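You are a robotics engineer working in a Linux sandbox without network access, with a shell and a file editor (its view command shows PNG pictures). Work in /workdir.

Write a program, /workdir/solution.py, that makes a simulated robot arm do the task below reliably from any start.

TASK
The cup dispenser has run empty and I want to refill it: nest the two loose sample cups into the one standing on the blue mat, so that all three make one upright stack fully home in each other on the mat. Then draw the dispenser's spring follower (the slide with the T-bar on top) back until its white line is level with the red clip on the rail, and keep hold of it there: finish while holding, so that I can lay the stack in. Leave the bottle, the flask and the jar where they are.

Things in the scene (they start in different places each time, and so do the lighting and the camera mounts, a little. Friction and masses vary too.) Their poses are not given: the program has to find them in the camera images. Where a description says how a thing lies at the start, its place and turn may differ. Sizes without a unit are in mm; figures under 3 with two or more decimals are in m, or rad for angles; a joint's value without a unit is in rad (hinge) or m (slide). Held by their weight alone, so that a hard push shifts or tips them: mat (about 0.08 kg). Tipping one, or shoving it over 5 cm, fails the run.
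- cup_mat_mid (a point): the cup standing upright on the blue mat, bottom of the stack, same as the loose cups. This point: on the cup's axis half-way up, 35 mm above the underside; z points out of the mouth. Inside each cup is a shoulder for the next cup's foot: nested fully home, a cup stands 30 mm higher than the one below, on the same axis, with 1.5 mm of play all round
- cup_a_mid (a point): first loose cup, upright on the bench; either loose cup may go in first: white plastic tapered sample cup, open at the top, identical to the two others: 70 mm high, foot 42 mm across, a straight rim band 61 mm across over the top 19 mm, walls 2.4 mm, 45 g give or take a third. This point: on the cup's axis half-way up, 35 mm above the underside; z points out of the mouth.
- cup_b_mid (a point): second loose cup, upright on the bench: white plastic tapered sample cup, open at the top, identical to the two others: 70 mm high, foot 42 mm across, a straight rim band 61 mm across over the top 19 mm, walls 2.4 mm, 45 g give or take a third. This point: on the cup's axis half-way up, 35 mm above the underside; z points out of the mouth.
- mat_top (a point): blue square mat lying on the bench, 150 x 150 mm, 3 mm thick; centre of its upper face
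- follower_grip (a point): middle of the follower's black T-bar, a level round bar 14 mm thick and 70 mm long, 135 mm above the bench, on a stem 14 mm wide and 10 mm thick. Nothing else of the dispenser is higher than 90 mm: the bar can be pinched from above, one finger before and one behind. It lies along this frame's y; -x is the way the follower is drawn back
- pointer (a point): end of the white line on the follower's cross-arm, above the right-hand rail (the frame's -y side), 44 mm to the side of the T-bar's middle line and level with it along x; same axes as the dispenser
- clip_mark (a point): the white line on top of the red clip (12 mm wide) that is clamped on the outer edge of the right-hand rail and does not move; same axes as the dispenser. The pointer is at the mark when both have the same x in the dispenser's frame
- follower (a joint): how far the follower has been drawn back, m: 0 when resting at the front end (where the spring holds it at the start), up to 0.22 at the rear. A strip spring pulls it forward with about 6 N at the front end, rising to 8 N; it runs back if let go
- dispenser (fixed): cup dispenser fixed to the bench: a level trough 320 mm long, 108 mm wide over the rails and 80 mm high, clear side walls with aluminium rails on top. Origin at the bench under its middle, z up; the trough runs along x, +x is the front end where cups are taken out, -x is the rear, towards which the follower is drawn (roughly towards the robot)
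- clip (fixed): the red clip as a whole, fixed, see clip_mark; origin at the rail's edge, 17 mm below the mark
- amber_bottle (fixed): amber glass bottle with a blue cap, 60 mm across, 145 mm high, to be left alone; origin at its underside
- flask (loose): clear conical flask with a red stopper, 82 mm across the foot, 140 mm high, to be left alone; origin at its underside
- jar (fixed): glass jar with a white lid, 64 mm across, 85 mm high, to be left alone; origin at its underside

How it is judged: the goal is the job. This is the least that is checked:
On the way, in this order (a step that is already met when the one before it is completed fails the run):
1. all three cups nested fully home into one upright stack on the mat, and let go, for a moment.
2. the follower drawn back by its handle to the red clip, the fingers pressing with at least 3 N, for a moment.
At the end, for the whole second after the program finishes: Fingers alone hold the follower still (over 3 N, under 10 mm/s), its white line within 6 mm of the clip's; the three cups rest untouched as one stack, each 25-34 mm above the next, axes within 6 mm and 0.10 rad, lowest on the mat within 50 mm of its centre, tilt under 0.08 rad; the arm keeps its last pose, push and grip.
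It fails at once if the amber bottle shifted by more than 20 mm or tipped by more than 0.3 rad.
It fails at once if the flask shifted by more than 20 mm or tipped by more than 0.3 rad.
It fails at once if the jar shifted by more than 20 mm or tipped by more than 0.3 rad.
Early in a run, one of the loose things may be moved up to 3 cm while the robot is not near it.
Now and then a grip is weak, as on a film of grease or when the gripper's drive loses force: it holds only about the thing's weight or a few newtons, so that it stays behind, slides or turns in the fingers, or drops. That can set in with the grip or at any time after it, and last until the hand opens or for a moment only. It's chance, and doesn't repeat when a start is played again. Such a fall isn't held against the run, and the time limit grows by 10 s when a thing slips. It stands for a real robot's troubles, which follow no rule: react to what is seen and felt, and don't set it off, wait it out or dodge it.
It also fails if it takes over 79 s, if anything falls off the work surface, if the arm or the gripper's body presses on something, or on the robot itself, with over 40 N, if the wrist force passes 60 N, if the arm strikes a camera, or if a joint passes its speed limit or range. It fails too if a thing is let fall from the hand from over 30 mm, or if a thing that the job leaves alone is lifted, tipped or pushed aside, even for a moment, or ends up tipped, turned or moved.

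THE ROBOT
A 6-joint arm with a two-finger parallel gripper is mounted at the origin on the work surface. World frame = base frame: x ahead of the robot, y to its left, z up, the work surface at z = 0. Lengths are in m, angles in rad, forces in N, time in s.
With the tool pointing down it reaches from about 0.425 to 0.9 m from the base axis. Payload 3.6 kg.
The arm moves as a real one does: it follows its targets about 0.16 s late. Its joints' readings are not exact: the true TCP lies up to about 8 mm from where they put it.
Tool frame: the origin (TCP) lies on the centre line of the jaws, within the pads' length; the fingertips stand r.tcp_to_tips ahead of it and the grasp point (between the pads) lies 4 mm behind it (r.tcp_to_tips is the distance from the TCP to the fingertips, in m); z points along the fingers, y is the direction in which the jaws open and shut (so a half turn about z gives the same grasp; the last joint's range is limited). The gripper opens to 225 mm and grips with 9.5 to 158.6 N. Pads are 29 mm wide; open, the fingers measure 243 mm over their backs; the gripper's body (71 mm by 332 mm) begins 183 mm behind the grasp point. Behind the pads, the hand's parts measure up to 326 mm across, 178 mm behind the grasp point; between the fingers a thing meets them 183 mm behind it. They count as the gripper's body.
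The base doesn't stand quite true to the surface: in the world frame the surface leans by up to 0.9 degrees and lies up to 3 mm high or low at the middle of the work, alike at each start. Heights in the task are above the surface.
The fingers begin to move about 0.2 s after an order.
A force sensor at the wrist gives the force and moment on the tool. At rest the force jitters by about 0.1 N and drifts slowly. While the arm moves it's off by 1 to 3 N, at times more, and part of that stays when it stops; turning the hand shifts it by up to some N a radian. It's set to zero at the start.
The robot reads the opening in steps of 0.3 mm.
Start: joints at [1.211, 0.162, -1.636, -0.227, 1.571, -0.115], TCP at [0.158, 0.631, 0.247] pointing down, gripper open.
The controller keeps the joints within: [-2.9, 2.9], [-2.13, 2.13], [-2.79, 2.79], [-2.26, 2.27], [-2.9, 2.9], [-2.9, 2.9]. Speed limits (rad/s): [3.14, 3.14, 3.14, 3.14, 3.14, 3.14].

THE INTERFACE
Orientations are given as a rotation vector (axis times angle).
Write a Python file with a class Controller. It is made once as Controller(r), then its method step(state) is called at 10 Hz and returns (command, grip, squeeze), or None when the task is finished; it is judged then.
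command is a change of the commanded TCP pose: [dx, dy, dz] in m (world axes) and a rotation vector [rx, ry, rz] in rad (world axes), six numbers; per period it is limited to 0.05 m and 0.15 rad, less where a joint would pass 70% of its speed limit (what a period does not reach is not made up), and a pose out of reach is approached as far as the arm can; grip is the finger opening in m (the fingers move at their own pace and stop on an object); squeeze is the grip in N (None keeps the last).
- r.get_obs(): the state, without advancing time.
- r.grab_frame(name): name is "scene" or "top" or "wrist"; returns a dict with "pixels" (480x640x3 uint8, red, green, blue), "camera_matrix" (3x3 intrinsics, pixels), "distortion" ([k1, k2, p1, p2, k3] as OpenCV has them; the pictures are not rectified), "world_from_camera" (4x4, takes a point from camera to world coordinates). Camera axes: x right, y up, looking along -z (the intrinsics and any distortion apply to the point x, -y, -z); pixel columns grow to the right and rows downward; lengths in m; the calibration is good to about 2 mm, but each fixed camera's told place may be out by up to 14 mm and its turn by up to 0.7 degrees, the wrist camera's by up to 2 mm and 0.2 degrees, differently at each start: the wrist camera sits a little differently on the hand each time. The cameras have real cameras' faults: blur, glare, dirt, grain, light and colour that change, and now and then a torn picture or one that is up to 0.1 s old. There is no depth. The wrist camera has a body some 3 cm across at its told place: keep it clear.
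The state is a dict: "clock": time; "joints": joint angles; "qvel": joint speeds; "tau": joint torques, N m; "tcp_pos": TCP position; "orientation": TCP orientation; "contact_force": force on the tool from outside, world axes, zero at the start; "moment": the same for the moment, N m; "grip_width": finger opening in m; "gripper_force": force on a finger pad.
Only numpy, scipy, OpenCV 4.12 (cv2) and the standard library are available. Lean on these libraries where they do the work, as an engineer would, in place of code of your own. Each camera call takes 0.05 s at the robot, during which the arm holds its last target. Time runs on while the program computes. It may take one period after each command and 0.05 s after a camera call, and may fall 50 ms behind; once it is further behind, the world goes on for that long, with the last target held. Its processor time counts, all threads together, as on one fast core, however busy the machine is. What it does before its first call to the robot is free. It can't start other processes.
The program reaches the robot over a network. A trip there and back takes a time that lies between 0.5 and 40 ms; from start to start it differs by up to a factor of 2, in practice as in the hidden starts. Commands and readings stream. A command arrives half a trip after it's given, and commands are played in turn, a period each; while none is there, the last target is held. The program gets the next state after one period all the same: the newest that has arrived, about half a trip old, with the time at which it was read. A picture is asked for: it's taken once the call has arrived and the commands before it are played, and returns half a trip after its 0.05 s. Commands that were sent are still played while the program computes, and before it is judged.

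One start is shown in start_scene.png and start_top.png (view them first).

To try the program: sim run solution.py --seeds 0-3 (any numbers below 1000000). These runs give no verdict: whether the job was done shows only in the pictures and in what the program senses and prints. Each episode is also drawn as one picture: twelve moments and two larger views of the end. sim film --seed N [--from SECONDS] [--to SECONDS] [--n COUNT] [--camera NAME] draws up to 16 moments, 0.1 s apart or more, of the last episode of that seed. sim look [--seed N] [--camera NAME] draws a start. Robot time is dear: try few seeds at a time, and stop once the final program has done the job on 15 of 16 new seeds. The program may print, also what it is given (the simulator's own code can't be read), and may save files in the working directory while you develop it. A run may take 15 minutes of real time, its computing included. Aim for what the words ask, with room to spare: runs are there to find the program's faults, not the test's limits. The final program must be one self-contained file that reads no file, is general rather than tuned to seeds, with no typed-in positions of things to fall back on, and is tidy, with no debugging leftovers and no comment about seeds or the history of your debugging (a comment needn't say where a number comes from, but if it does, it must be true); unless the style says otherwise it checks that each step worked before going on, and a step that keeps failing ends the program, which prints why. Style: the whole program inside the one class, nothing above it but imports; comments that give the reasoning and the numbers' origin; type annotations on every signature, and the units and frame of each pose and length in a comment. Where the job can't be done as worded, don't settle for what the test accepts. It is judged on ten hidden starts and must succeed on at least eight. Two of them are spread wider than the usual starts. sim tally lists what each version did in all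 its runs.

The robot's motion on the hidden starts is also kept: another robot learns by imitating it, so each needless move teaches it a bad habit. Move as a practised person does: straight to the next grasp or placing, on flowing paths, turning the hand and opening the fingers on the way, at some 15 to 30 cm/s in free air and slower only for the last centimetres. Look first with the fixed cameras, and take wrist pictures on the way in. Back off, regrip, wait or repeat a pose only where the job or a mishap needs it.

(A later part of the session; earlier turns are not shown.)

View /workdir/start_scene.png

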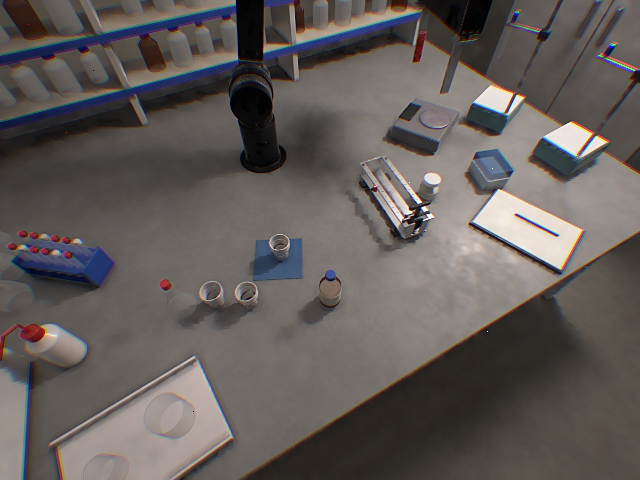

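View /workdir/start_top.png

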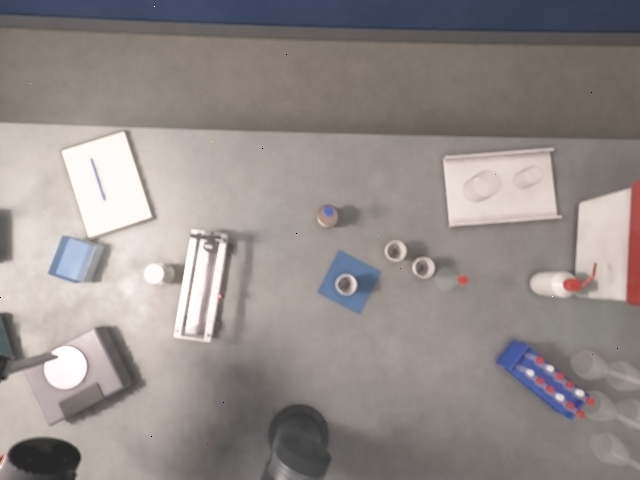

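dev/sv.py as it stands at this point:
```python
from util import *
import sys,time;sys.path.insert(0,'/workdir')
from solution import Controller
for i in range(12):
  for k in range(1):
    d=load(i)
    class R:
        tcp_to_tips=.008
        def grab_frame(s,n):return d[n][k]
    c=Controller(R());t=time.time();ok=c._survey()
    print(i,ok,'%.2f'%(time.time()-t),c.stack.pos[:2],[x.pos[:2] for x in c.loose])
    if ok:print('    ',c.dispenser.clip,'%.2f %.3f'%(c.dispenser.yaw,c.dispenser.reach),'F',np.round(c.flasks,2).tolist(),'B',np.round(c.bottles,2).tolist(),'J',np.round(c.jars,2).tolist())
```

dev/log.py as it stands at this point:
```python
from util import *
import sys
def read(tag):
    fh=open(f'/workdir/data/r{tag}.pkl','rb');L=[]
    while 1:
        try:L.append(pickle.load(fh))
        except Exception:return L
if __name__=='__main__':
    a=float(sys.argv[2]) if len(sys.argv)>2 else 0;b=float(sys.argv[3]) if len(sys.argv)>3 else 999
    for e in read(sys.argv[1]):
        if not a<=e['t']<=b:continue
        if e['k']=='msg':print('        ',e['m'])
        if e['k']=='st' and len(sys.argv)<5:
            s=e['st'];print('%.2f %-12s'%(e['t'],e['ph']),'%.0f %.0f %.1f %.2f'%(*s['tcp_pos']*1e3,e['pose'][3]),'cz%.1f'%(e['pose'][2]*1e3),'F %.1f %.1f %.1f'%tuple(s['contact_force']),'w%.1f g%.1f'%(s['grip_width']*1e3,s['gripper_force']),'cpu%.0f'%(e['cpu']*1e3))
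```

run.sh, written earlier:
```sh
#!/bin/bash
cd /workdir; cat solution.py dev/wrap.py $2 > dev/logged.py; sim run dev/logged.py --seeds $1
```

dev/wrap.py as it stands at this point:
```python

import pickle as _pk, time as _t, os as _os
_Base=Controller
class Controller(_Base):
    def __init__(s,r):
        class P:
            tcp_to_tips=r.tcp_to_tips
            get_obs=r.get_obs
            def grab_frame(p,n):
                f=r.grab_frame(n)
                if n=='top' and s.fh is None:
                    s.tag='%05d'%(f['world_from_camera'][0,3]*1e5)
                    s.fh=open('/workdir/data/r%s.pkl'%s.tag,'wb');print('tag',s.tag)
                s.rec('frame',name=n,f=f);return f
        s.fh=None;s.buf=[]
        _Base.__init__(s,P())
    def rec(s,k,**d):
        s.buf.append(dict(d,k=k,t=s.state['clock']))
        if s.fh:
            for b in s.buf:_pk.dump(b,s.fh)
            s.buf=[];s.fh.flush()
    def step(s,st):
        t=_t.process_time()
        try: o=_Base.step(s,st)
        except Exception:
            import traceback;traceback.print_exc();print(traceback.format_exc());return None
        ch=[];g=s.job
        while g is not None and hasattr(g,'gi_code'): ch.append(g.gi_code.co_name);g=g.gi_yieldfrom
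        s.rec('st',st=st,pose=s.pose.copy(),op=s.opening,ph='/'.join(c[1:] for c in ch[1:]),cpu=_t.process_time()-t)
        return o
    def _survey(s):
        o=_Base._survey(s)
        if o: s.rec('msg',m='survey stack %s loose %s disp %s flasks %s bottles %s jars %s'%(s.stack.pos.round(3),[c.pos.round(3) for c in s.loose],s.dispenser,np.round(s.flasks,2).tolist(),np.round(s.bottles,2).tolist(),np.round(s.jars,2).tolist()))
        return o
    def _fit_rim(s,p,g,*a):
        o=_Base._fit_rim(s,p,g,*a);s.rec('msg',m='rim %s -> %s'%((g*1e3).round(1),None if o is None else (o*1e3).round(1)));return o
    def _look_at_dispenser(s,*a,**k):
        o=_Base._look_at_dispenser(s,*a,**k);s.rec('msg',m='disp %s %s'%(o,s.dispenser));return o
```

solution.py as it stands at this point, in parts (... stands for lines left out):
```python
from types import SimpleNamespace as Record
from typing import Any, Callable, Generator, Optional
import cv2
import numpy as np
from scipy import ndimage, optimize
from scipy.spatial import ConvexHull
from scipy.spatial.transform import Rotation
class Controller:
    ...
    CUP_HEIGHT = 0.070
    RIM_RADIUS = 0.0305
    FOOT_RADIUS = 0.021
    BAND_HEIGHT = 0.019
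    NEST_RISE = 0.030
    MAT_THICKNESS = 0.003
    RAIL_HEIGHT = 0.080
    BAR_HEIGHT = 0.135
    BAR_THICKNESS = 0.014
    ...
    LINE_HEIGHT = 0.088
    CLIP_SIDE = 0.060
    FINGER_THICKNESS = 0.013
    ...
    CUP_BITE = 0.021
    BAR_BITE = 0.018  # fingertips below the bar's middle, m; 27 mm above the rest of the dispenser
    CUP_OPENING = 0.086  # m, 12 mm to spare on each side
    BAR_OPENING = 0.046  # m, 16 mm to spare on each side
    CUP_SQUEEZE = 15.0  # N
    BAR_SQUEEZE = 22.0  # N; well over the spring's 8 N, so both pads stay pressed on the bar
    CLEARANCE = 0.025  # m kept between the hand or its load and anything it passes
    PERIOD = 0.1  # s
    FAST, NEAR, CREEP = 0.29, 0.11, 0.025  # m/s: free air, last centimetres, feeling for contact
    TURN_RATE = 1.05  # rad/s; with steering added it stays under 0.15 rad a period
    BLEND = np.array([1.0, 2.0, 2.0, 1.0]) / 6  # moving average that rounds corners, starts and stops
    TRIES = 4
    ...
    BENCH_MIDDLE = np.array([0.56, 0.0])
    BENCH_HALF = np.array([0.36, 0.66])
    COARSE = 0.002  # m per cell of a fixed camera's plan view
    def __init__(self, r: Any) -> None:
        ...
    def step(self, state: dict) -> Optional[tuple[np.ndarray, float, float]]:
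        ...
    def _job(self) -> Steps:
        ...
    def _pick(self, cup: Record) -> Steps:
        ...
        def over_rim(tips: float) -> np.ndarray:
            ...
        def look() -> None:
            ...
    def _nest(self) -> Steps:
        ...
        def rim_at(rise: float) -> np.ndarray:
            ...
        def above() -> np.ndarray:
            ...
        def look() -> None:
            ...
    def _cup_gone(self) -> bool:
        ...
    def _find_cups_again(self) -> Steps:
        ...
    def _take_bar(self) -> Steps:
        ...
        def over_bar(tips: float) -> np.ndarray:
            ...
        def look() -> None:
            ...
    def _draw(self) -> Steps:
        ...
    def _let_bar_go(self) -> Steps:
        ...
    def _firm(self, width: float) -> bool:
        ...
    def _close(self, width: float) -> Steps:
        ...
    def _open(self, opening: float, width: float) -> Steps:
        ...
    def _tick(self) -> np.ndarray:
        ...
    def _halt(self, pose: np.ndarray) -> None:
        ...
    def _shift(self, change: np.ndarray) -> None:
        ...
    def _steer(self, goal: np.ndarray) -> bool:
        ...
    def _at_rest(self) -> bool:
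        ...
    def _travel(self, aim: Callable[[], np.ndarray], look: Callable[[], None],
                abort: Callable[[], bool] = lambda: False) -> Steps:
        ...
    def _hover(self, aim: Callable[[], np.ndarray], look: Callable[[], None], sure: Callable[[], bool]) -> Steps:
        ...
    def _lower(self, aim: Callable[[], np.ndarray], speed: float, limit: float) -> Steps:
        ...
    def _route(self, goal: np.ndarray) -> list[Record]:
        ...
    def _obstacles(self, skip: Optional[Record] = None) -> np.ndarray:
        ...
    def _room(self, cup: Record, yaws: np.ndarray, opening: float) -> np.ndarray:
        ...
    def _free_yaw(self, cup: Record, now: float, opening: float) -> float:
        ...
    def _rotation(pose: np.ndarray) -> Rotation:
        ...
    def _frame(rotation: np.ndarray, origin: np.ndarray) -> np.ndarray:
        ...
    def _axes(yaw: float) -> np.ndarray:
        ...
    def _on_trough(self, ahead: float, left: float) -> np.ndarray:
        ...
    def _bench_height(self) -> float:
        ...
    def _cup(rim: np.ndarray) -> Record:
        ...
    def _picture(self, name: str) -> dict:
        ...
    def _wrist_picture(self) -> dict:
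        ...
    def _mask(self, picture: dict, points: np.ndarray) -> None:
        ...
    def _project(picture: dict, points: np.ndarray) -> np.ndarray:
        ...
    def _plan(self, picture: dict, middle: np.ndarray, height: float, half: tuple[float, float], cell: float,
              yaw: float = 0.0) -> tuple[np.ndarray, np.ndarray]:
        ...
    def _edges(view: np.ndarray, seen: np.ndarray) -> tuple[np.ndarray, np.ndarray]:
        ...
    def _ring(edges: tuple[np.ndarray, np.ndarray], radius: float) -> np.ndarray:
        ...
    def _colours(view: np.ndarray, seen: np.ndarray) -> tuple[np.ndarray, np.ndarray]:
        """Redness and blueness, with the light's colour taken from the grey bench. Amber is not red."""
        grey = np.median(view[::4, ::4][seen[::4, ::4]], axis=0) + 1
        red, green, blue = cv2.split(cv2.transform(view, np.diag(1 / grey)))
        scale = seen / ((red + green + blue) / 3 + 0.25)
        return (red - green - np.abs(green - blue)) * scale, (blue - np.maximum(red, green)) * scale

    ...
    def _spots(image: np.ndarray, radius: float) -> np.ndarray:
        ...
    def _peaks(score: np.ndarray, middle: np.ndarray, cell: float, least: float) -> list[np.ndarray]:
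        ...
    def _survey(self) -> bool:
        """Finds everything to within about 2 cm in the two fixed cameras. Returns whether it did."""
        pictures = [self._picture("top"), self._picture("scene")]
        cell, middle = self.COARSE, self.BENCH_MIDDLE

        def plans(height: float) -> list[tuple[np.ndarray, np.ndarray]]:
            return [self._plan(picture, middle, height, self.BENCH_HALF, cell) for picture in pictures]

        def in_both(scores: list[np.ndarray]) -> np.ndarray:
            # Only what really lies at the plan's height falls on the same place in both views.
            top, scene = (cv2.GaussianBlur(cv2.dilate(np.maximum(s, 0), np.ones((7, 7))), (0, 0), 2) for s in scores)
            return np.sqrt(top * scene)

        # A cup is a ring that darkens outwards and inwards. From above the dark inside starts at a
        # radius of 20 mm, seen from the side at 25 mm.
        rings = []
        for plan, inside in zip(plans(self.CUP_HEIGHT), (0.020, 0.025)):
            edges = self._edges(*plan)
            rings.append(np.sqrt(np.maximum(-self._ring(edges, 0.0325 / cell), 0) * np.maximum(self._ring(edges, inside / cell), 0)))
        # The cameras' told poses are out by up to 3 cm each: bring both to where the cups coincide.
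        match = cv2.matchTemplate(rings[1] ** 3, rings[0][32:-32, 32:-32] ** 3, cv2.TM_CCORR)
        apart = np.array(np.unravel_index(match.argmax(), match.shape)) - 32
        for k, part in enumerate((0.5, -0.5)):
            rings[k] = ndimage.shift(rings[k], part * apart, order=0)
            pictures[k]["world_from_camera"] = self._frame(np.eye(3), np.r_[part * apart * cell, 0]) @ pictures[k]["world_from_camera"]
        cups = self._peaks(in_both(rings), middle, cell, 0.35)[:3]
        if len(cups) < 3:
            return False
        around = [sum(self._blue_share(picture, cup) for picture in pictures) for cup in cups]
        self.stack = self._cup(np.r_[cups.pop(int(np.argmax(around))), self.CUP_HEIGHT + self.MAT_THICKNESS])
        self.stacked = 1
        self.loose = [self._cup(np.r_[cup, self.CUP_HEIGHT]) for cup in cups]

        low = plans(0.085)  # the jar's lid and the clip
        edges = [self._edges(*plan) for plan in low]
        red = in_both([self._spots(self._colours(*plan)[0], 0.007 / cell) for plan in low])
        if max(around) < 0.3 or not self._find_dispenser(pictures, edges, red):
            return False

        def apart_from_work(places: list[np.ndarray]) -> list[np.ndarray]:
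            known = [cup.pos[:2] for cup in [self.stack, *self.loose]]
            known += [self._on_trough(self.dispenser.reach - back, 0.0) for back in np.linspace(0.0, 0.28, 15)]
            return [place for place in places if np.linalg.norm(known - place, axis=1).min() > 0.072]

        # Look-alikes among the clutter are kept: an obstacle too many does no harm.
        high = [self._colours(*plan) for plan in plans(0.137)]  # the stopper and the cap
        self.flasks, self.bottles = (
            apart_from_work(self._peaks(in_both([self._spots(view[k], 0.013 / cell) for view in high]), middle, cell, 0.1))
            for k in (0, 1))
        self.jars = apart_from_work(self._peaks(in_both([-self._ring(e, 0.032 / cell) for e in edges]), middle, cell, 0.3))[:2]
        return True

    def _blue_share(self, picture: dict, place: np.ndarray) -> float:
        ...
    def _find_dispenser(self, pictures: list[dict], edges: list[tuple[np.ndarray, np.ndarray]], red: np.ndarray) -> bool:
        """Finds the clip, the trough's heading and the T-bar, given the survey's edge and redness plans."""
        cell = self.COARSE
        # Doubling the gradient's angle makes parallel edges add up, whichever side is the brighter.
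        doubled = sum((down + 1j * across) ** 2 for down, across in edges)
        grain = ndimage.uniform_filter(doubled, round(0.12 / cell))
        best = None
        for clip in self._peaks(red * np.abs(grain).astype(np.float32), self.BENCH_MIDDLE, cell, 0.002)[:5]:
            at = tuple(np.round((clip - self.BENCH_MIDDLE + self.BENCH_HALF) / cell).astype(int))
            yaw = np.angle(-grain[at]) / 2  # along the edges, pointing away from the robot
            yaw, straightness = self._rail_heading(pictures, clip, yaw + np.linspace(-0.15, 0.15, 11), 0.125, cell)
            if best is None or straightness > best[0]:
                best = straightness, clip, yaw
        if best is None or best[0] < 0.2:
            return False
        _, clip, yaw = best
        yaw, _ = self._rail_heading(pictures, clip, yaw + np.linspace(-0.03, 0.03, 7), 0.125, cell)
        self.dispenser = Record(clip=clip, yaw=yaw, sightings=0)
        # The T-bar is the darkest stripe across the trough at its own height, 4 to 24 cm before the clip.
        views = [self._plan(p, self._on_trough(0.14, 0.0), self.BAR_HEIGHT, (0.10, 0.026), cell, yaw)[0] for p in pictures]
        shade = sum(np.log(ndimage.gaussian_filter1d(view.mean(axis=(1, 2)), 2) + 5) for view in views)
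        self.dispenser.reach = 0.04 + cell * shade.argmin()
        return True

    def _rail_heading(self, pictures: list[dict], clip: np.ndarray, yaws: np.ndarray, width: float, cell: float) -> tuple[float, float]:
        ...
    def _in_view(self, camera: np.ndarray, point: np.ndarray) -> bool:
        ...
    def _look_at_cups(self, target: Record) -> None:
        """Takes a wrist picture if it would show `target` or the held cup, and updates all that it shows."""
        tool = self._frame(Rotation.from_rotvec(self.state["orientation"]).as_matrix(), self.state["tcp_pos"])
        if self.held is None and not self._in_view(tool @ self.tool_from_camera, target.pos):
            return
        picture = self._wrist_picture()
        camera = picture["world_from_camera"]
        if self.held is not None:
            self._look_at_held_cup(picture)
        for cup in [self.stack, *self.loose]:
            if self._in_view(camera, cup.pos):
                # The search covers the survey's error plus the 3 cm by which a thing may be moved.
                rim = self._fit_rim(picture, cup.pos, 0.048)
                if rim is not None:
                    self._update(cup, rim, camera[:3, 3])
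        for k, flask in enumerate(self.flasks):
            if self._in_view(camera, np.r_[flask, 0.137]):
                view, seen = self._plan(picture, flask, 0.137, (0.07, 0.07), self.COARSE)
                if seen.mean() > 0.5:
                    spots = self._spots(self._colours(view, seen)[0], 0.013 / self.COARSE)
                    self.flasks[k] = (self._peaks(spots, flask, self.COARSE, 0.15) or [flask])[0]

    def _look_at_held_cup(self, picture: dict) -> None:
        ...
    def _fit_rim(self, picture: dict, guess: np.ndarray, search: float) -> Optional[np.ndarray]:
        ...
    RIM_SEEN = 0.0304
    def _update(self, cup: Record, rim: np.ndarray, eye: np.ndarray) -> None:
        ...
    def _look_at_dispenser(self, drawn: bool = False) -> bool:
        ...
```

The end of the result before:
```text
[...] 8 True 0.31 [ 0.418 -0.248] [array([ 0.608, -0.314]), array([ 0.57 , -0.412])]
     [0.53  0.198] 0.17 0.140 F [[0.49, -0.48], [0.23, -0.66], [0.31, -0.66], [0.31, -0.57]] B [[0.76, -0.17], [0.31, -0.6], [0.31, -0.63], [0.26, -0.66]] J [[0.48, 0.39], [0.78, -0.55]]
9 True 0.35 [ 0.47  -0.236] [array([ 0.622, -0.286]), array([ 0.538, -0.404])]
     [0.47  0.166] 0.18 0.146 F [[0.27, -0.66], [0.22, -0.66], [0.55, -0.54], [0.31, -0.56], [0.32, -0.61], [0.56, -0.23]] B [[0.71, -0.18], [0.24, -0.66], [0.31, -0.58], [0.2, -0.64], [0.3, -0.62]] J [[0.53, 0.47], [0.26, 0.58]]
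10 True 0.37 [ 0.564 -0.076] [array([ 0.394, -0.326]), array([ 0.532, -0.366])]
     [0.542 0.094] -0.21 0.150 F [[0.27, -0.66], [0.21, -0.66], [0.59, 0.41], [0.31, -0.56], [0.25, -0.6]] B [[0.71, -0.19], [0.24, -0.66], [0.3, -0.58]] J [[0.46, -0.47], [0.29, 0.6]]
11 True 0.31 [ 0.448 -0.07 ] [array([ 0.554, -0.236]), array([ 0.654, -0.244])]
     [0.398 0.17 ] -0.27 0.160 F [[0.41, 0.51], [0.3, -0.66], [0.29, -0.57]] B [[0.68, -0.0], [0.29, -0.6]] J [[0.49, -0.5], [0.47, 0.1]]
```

```bash
cd /workdir; python3 - <<'E'
s=open('solution.py').read()
s=s.replace("return (red - green - np.abs(green - blue)) * scale, (blue - np.maximum(red, green)) * scale","return np.maximum(red - green - np.abs(green - blue), 0) * scale, np.maximum(blue - np.maximum(red, green), 0) * scale")
s=s.replace("cell, 0.3))[:2]","cell, 0.3))[:1]")
open('solution.py','w').write(s)
E
python3 dev/sv.py | cut -c1-200; dev/run.sh 0; python3 dev/log.py $(ls -t data/r*.pkl | head -1 | tr -dc 0-9)
```

```text
0 True 0.41 [ 0.472 -0.012] [array([ 0.534, -0.234]), array([ 0.446, -0.298])]
     [0.504 0.116] -0.30 0.142 F [[0.43, 0.47]] B [[0.71, -0.03], [0.29, -0.59], [0.23, -0.66]] J [[0.53, -0.43]]
1 True 0.40 [ 0.426 -0.088] [array([ 0.646, -0.178]), array([ 0.472, -0.372])]
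     [0.454 0.214] 0.28 0.154 F [[0.56, -0.37], [0.27, -0.66], [0.22, -0.66]] B [[0.73, -0.01], [0.31, -0.58], [0.24, -0.66]] J [[0.42, 0.49]]
2 True 0.41 [ 0.44  -0.138] [array([ 0.512, -0.254]), array([ 0.528, -0.388])]
     [0.51  0.174] -0.24 0.144 F [[0.46, 0.39], [0.28, -0.66], [0.22, -0.66]] B [[0.71, -0.02], [0.31, -0.58], [0.31, -0.62], [0.24, -0.66]] J [[0.47, -0.49]]
3 True 0.40 [ 0.488 -0.174] [array([ 0.57 , -0.338]), array([ 0.528, -0.424])]
     [0.5   0.198] 0.05 0.162 F [[0.59, 0.4]] B [[0.73, -0.01], [0.31, -0.6]] J [[0.4, -0.48]]
4 True 0.41 [ 0.454 -0.096] [array([ 0.42, -0.28]), array([ 0.572, -0.178])]
     [0.466 0.196] -0.26 0.146 F [[0.46, -0.52]] B [[0.7, -0.02], [0.29, -0.59]] J [[0.52, 0.4]]
5 True 0.40 [ 0.542 -0.012] [array([ 0.552, -0.234]), array([ 0.406, -0.348])]
     [0.442 0.194] -0.13 0.164 F [[0.59, 0.38]] B [[0.72, -0.11], [0.3, -0.59], [0.24, -0.66]] J [[0.46, -0.42]]
6 True 0.41 [ 0.566 -0.082] [array([ 0.618, -0.326]), array([ 0.544, -0.242])]
     [0.404 0.146] -0.06 0.130 F [[0.52, 0.37]] B [[0.81, -0.03], [0.31, -0.6]] J [[0.41, -0.44]]
7 True 0.38 [ 0.536 -0.018] [array([ 0.48 , -0.188]), array([ 0.56, -0.42])]
     [0.51  0.112] -0.17 0.158 F [[0.44, -0.51], [0.21, -0.66], [0.27, -0.66]] B [[0.71, -0.1], [0.3, -0.59], [0.24, -0.66]] J [[0.41, 0.41]]
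8 True 0.45 [ 0.418 -0.248] [array([ 0.608, -0.314]), array([ 0.57 , -0.412])]
     [0.53  0.198] 0.17 0.140 F [[0.49, -0.48]] B [[0.76, -0.17], [0.31, -0.6], [0.31, -0.63]] J [[0.48, 0.39]]
9 True 0.39 [ 0.47  -0.236] [array([ 0.622, -0.286]), array([ 0.538, -0.404])]
     [0.408 0.108] 0.18 0.240 F [[0.55, -0.54], [0.27, -0.66], [0.22, -0.66]] B [[0.71, -0.18], [0.31, -0.58], [0.24, -0.66]] J [[0.53, 0.47]]
10 True 0.37 [ 0.564 -0.076] [array([ 0.394, -0.326]), array([ 0.532, -0.366])]
     [0.542 0.094] -0.21 0.150 F [[0.27, -0.66], [0.21, -0.66], [0.59, 0.41]] B [[0.71, -0.19], [0.3, -0.58], [0.24, -0.66]] J [[0.46, -0.47]]
11 True 0.35 [ 0.448 -0.07 ] [array([ 0.554, -0.236]), array([ 0.654, -0.244])]
     [0.396 0.17 ] -0.27 0.162 F [[0.41, 0.51]] B [[0.68, 0.0], [0.29, -0.6]] J [[0.49, -0.5]]
seed 0: ran (4.62 s, 0.07 s of it while the program computed)
  peaks (forces smoothed over 0.04 s; joint_speed as a share of its limit): {'wrist_N': 4.83, 'joint_speed': 0.21}
  printed:
    Traceback (most recent call last):
      File "/workdir/dev/logged.py", line 783, in step
        try: o=_Base.step(s,st)
               ~~~~~~~~~~^^^^^^
      File "/workdir/dev/logged.py", line 74, in step
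        return next(self.job), self.opening, self.squeeze
               ~~~~^^^^^^^^^^
      File "/workdir/dev/logged.py", line 96, in _job
        trouble = (yield from self._pick(cup)) or (yield from self._nest())
                   ^^^^^^^^^^^^^^^^^^^^^^^^^^
      File "/workdir/dev/logged.py", line 127, in _pick
        yield from self._travel(lambda: over_rim(0.03), look)
      File "/workdir/dev/logged.py", line 317, in _travel
        look()
        ~~~~^^
      File "/workdir/dev/logged.py", line 124, in look
        self._look_at_cups(cup)
        ~~~~~~~~~~~~~~~~~~^^^^^
      File "/workdir/dev/logged.py", line 638, in _look_at_cups
        picture = self._wrist_picture()
      File "/workdir/dev/logged.py", line 454, in _wrist_picture
        half = self.r.get_obs()["grip_width"] / 2
               ~~~~~~~~~~~~~~^^
    TypeError: make.<locals>.<lambda>() takes 0 positional arguments but 1 was given
    tag 48313
    Traceback (most recent call last):
      File "/workdir/dev/logged.py", line 783, in step
        try: o=_Base.step(s,st)
               ~~~~~~~~~~^^^^^^
      File "/workdir/dev/logged.py", line 74, in step
        return next(self.job), self.opening, self.squeeze
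               ~~~~^^^^^^^^^^
      File "/workdir/dev/logged.py", line 96, in _job
        trouble = (yield from self._pick(cup)) or (yield from self._nest())
                   ^^^^^^^^^^^^^^^^^^^^^^^^^^
      File "/workdir/dev/logged.py", line 127, in _pick
        yield from self._travel(lambda: over_rim(0.03), look)
      File "/workdir/dev/logged.py", line 317, in _travel
        look()
        ~~~~^^
      File "/workdir/dev/logged.py", line 124, in look
        self._look_at_cups(cup)
        ~~~~~~~~~~~~~~~~~~^^^^^
      File "/workdir/dev/logged.py", line 638, in _look_at_cups
        picture = self._wrist_picture()
      File "/workdir/dev/logged.py", line 454, in _wrist_picture
        half = self.r.get_obs()["grip_width"] / 2
               ~~~~~~~~~~~~~~^^
    TypeError: make.<locals>.<lambda>() takes 0 positional arguments but 1 was given
seed 0 drawn, picture: /workdir/pics/film_15_0.png
1 run
         survey stack [ 0.472 -0.012  0.073] loose [array([ 0.534, -0.234,  0.07 ]), array([ 0.446, -0.298,  0.07 ])] disp namespace(clip=array([0.504, 0.116]), yaw=-0.29557727694511415, sightings=0, reach=np.float64(0.14200000000000002)) flasks [[0.43, 0.47]] bottles [[0.71, -0.03], [0.29, -0.59], [0.23, -0.66]] jars [[0.53, -0.43]]
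0.00 pick/travel  157 630 246.0 1.32 cz245.3 F 0.0 0.0 0.0 w224.8 g0.0 cpu398
0.36 pick/travel  157 630 246.0 1.30 cz242.9 F 0.0 -0.3 0.3 w224.8 g0.0 cpu0
0.46 pick/travel  158 628 245.8 1.27 cz239.1 F -1.7 2.1 1.0 w224.8 g0.0 cpu1
0.56 pick/travel  163 619 244.0 1.23 cz234.5 F -2.3 3.2 0.2 w217.4 g0.0 cpu0
0.66 pick/travel  172 603 241.3 1.20 cz230.0 F -1.7 2.4 0.7 w204.8 g0.0 cpu0
0.76 pick/travel  185 581 237.5 1.16 cz225.5 F -2.0 0.0 1.2 w191.3 g0.0 cpu0
0.86 pick/travel  199 557 233.3 1.12 cz221.2 F 0.1 -0.7 0.3 w177.9 g0.0 cpu0
0.96 pick/travel  213 532 228.9 1.09 cz216.8 F -1.0 -0.3 0.2 w164.5 g0.0 cpu0
1.06 pick/travel  227 507 224.6 1.05 cz212.6 F -0.4 0.8 0.2 w150.7 g0.0 cpu0
1.16 pick/travel  240 482 220.2 1.02 cz208.4 F 0.2 0.3 0.2 w137.3 g0.0 cpu1
1.26 pick/travel  254 457 215.9 0.99 cz204.2 F -0.5 0.3 0.2 w123.8 g0.0 cpu0
1.36 pick/travel  268 432 211.7 0.95 cz200.2 F -0.1 1.5 -0.5 w110.4 g0.0 cpu0
1.46 pick/travel  281 406 207.5 0.92 cz196.1 F -0.0 0.1 -0.4 w97.0 g0.0 cpu0
1.56 pick/travel  295 381 203.4 0.89 cz192.1 F -0.4 0.4 0.3 w87.5 g0.0 cpu0
1.66 pick/travel  308 356 199.3 0.86 cz188.2 F 0.6 0.0 0.8 w86.1 g0.0 cpu0
1.76 pick/travel  321 330 195.2 0.83 cz184.2 F 0.2 0.3 -0.4 w86.1 g0.0 cpu0
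1.86 pick/travel  334 304 191.2 0.79 cz180.3 F 1.0 -0.8 -0.0 w86.1 g0.0 cpu0
1.96 pick/travel  347 279 187.3 0.76 cz176.4 F 1.0 -0.8 0.1 w86.1 g0.0 cpu0
2.06 pick/travel  359 253 183.3 0.73 cz172.6 F 0.6 0.1 0.3 w86.1 g0.0 cpu1
2.16 pick/travel  371 227 179.4 0.70 cz168.7 F -0.1 0.1 -0.1 w86.1 g0.0 cpu0
2.26 pick/travel  383 200 175.5 0.67 cz164.8 F 0.9 0.3 0.8 w86.1 g0.0 cpu0
2.36 pick/travel  394 174 172.0 0.64 cz160.9 F 0.3 0.3 -0.8 w86.1 g0.0 cpu0
2.46 pick/travel  406 148 170.2 0.60 cz156.9 F 0.4 0.0 0.6 w86.1 g0.0 cpu0
2.56 pick/travel  417 121 167.1 0.57 cz153.0 F 0.4 -0.1 0.8 w86.1 g0.0 cpu0
2.66 pick/travel  427 94 163.2 0.54 cz149.0 F 0.7 -0.1 0.2 w86.1 g0.0 cpu0
2.76 pick/travel  437 67 159.3 0.51 cz144.9 F 1.6 0.8 0.0 w86.1 g0.0 cpu0
2.86 pick/travel  445 40 154.0 0.49 cz140.8 F 1.0 -0.7 1.1 w86.1 g0.0 cpu0
2.96 pick/travel  452 14 147.1 0.49 cz136.6 F -0.4 0.0 -0.7 w86.1 g0.0 cpu1
3.06 pick/travel  460 -13 142.1 0.49 cz132.3 F 0.6 -0.2 0.8 w86.1 g0.0 cpu0
3.16 pick/travel  470 -40 138.2 0.49 cz128.0 F 0.2 -0.3 -0.3 w86.1 g0.0 cpu0
```

```bash
cd /workdir; sed -i 's/get_obs=r.get_obs/get_obs=staticmethod(r.get_obs)/; s/import traceback;traceback.print_exc();/import traceback;/' dev/wrap.py; python3 - <<'E'
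s=open('solution.py').read()
s=s.replace("""            if best is None or straightness > best[0]:
                best = straightness, clip, yaw
        if best is None or best[0] < 0.2:""","""            if straightness > 0.2 and (best is None or straightness ** 2 * red[at] > best[0]):
                best = straightness ** 2 * red[at], clip, yaw
            print(clip,red[at],abs(grain[at]),straightness)
        if best is None:""")
s=s.replace("""        if self.held is None and not self._in_view(tool @ self.tool_from_camera, target.pos):
            return""","""        wanted = [target] if self.stack.sightings >= 2 else [target, self.stack]
        if self.held is None and not any(self._in_view(tool @ self.tool_from_camera, cup.pos) for cup in wanted):
            return""")
open('solution.py','w').write(s)
E
python3 dev/sv.py | cut -c1-100
```

```text
[0.504 0.116] 0.115329176 0.59448034 0.5720168948173523
[0.564 0.126] 0.018938648 0.6223896 0.28164592385292053
[0.536 0.184] 0.011406464 0.67210656 0.22190488874912262
[0.596 0.166] 0.013103469 0.48211762 0.13413194566965103
[0.92  0.604] 0.018459287 0.31087053 0.06176658999174833
0 True 0.53 [ 0.472 -0.012] [array([ 0.534, -0.234]), array([ 0.446, -0.298])]
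     [0.504 0.116] -0.30 0.142 F [[0.43, 0.47]] B [[0.71, -0.03], [0.29, -0.59], [0.23, -0.66]] J [[
[0.454 0.214] 0.13059929 0.48636574 0.388674333691597
[0.642 0.508] 0.017280309 0.30961794 0.09839319530874491
[0.898 0.49 ] 0.014994897 0.30227372 0.06870379112660885
[0.732 0.638] 0.014567633 0.29382774 0.11402347683906555
[0.776 0.446] 0.011875148 0.3515567 0.2195580154657364
1 True 0.56 [ 0.426 -0.088] [array([ 0.646, -0.178]), array([ 0.472, -0.372])]
     [0.454 0.214] 0.28 0.154 F [[0.56, -0.37], [0.27, -0.66], [0.22, -0.66]] B [[0.73, -0.01], [0.3
[0.51  0.174] 0.129259 0.5310071 0.6532858908176422
[ 0.892 -0.496] 0.0198339 0.39777327 0.19116168655455112
[ 0.904 -0.604] 0.015579515 0.48010278 0.09115925058722496
[0.59 0.19] 0.012660235 0.530365 0.24410837143659592
[0.588 0.128] 0.009918959 0.43711147 0.3664198964834213
2 True 0.44 [ 0.44  -0.138] [array([ 0.512, -0.254]), array([ 0.528, -0.388])]
     [0.51  0.174] -0.24 0.144 F [[0.46, 0.39], [0.28, -0.66], [0.22, -0.66]] B [[0.71, -0.02], [0.3
[0.5   0.198] 0.1066013 0.6406562 0.5481161773204803
[0.448 0.25 ] 0.017839938 0.59827346 0.2581941559910774
[0.578 0.422] 0.12160841 0.08489274 0.06910989806056023
[0.58  0.256] 0.015018757 0.65024 0.17696087807416916
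[0.628 0.268] 0.03413266 0.21368103 0.0812453143298626
3 True 0.42 [ 0.488 -0.174] [array([ 0.57 , -0.338]), array([ 0.528, -0.424])]
     [0.5   0.198] 0.05 0.162 F [[0.59, 0.4]] B [[0.73, -0.01], [0.31, -0.6]] J [[0.4, -0.48]]
[0.466 0.196] 0.14155312 0.6642181 0.5664757788181305
[0.52  0.214] 0.03812251 0.7372147 0.33143845200538635
[0.404 0.246] 0.032564845 0.5866447 0.3721606731414795
[0.454 0.284] 0.026013654 0.55616885 0.22135204076766968
[0.644 0.208] 0.051763445 0.14074598 0.06624314375221729
4 True 0.43 [ 0.454 -0.096] [array([ 0.42, -0.28]), array([ 0.572, -0.178])]
     [0.466 0.196] -0.26 0.146 F [[0.46, -0.52]] B [[0.7, -0.02], [0.29, -0.59]] J [[0.52, 0.4]]
[0.442 0.194] 0.14604148 0.52320874 0.4765285551548004
[0.272 0.646] 0.032823622 0.12294447 0.04450317099690437
[ 0.9   -0.544] 0.006361818 0.5109216 0.09038116782903671
[ 0.702 -0.12 ] 0.026410427 0.103475615 0.030444905161857605
[0.584 0.406] 0.06017738 0.04345933 0.0602990984916687
5 True 0.41 [ 0.542 -0.012] [array([ 0.552, -0.234]), array([ 0.406, -0.348])]
     [0.442 0.194] -0.13 0.164 F [[0.59, 0.38]] B [[0.72, -0.11], [0.3, -0.59], [0.24, -0.66]] J [[0
[0.404 0.146] 0.13620925 0.3051776 0.4997286945581436
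[0.906 0.622] 0.029156595 0.4175203 0.10497093573212624
[0.92  0.566] 0.06068662 0.15585093 0.1843782514333725
[0.828 0.468] 0.028406825 0.31076783 0.2602343186736107
[0.5   0.198] 0.053543966 0.14676565 0.10506132990121841
6 True 0.45 [ 0.566 -0.082] [array([ 0.618, -0.326]), array([ 0.544, -0.242])]
     [0.404 0.146] -0.06 0.130 F [[0.52, 0.37]] B [[0.81, -0.03], [0.31, -0.6]] J [[0.41, -0.44]]
[0.51  0.112] 0.11392478 0.7329065 0.6674606502056122
[ 0.694 -0.112] 0.037970703 0.07128846 0.06432735174894333
[ 0.42  -0.524] 0.1375378 0.01957122 0.006748394807800651
[ 0.892 -0.538] 0.004165955 0.50603306 0.10769786313176155
7 True 0.40 [ 0.536 -0.018] [array([ 0.48 , -0.188]), array([ 0.56, -0.42])]
     [0.51  0.112] -0.17 0.158 F [[0.44, -0.51], [0.21, -0.66], [0.27, -0.66]] B [[0.71, -0.1], [0.3
[0.53  0.198] 0.10094448 0.64714646 0.42922865599393845
[0.54  0.254] 0.012808419 0.6298834 0.26633067429065704
[0.466 0.244] 0.009344776 0.6089723 0.2869741916656494
[0.2  0.53] 0.018692832 0.29135442 0.07235562056303024
[0.558 0.314] 0.017538782 0.2859851 0.07802674919366837
8 True 0.48 [ 0.418 -0.248] [array([ 0.608, -0.314]), array([ 0.57 , -0.412])]
     [0.53  0.198] 0.17 0.140 F [[0.49, -0.48]] B [[0.76, -0.17], [0.31, -0.6], [0.31, -0.63]] J [[0
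[0.47  0.166] 0.09104901 0.4175116 0.3116043657064438
[0.6   0.264] 0.032085426 0.1782636 0.061174655333161354
[0.408 0.108] 0.014481306 0.33833525 0.3207637667655945
[0.394 0.216] 0.011821071 0.35824153 0.13608499616384506
[0.206 0.602] 0.023198474 0.16665438 0.02095506154000759
9 True 0.47 [ 0.47  -0.236] [array([ 0.622, -0.286]), array([ 0.538, -0.404])]
     [0.47  0.166] 0.18 0.146 F [[0.55, -0.54], [0.27, -0.66], [0.22, -0.66]] B [[0.71, -0.18], [0.3
[0.542 0.094] 0.115222305 0.6089777 0.6125366985797882
[0.59  0.434] 0.10526613 0.10423094 0.05011584423482418
[0.67  0.096] 0.017315762 0.28537863 0.11866959184408188
[0.654 0.058] 0.010791195 0.44893542 0.23778560757637024
[0.616 0.068] 0.007606775 0.59830725 0.3860122710466385
10 True 0.48 [ 0.564 -0.076] [array([ 0.394, -0.326]), array([ 0.532, -0.366])]
     [0.542 0.094] -0.21 0.150 F [[0.27, -0.66], [0.21, -0.66], [0.59, 0.41]] B [[0.71, -0.19], [0.3
[0.396 0.17 ] 0.05448499 0.6020016 0.3626864403486252
[0.392 0.54 ] 0.069804296 0.08442035 0.041380858048796654
[0.45  0.184] 0.0055358633 0.6851123 0.2120775580406189
[0.916 0.486] 0.01595574 0.22219336 0.03792155021801591
[ 0.492 -0.518] 0.008165369 0.2619129 0.03304970497265458
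11 True 0.43 [ 0.448 -0.07 ] [array([ 0.554, -0.236]), array([ 0.654, -0.244])]
     [0.396 0.17 ] -0.27 0.162 F [[0.41, 0.51]] B [[0.68, 0.0], [0.29, -0.6]] J [[0.49, -0.5]]
```

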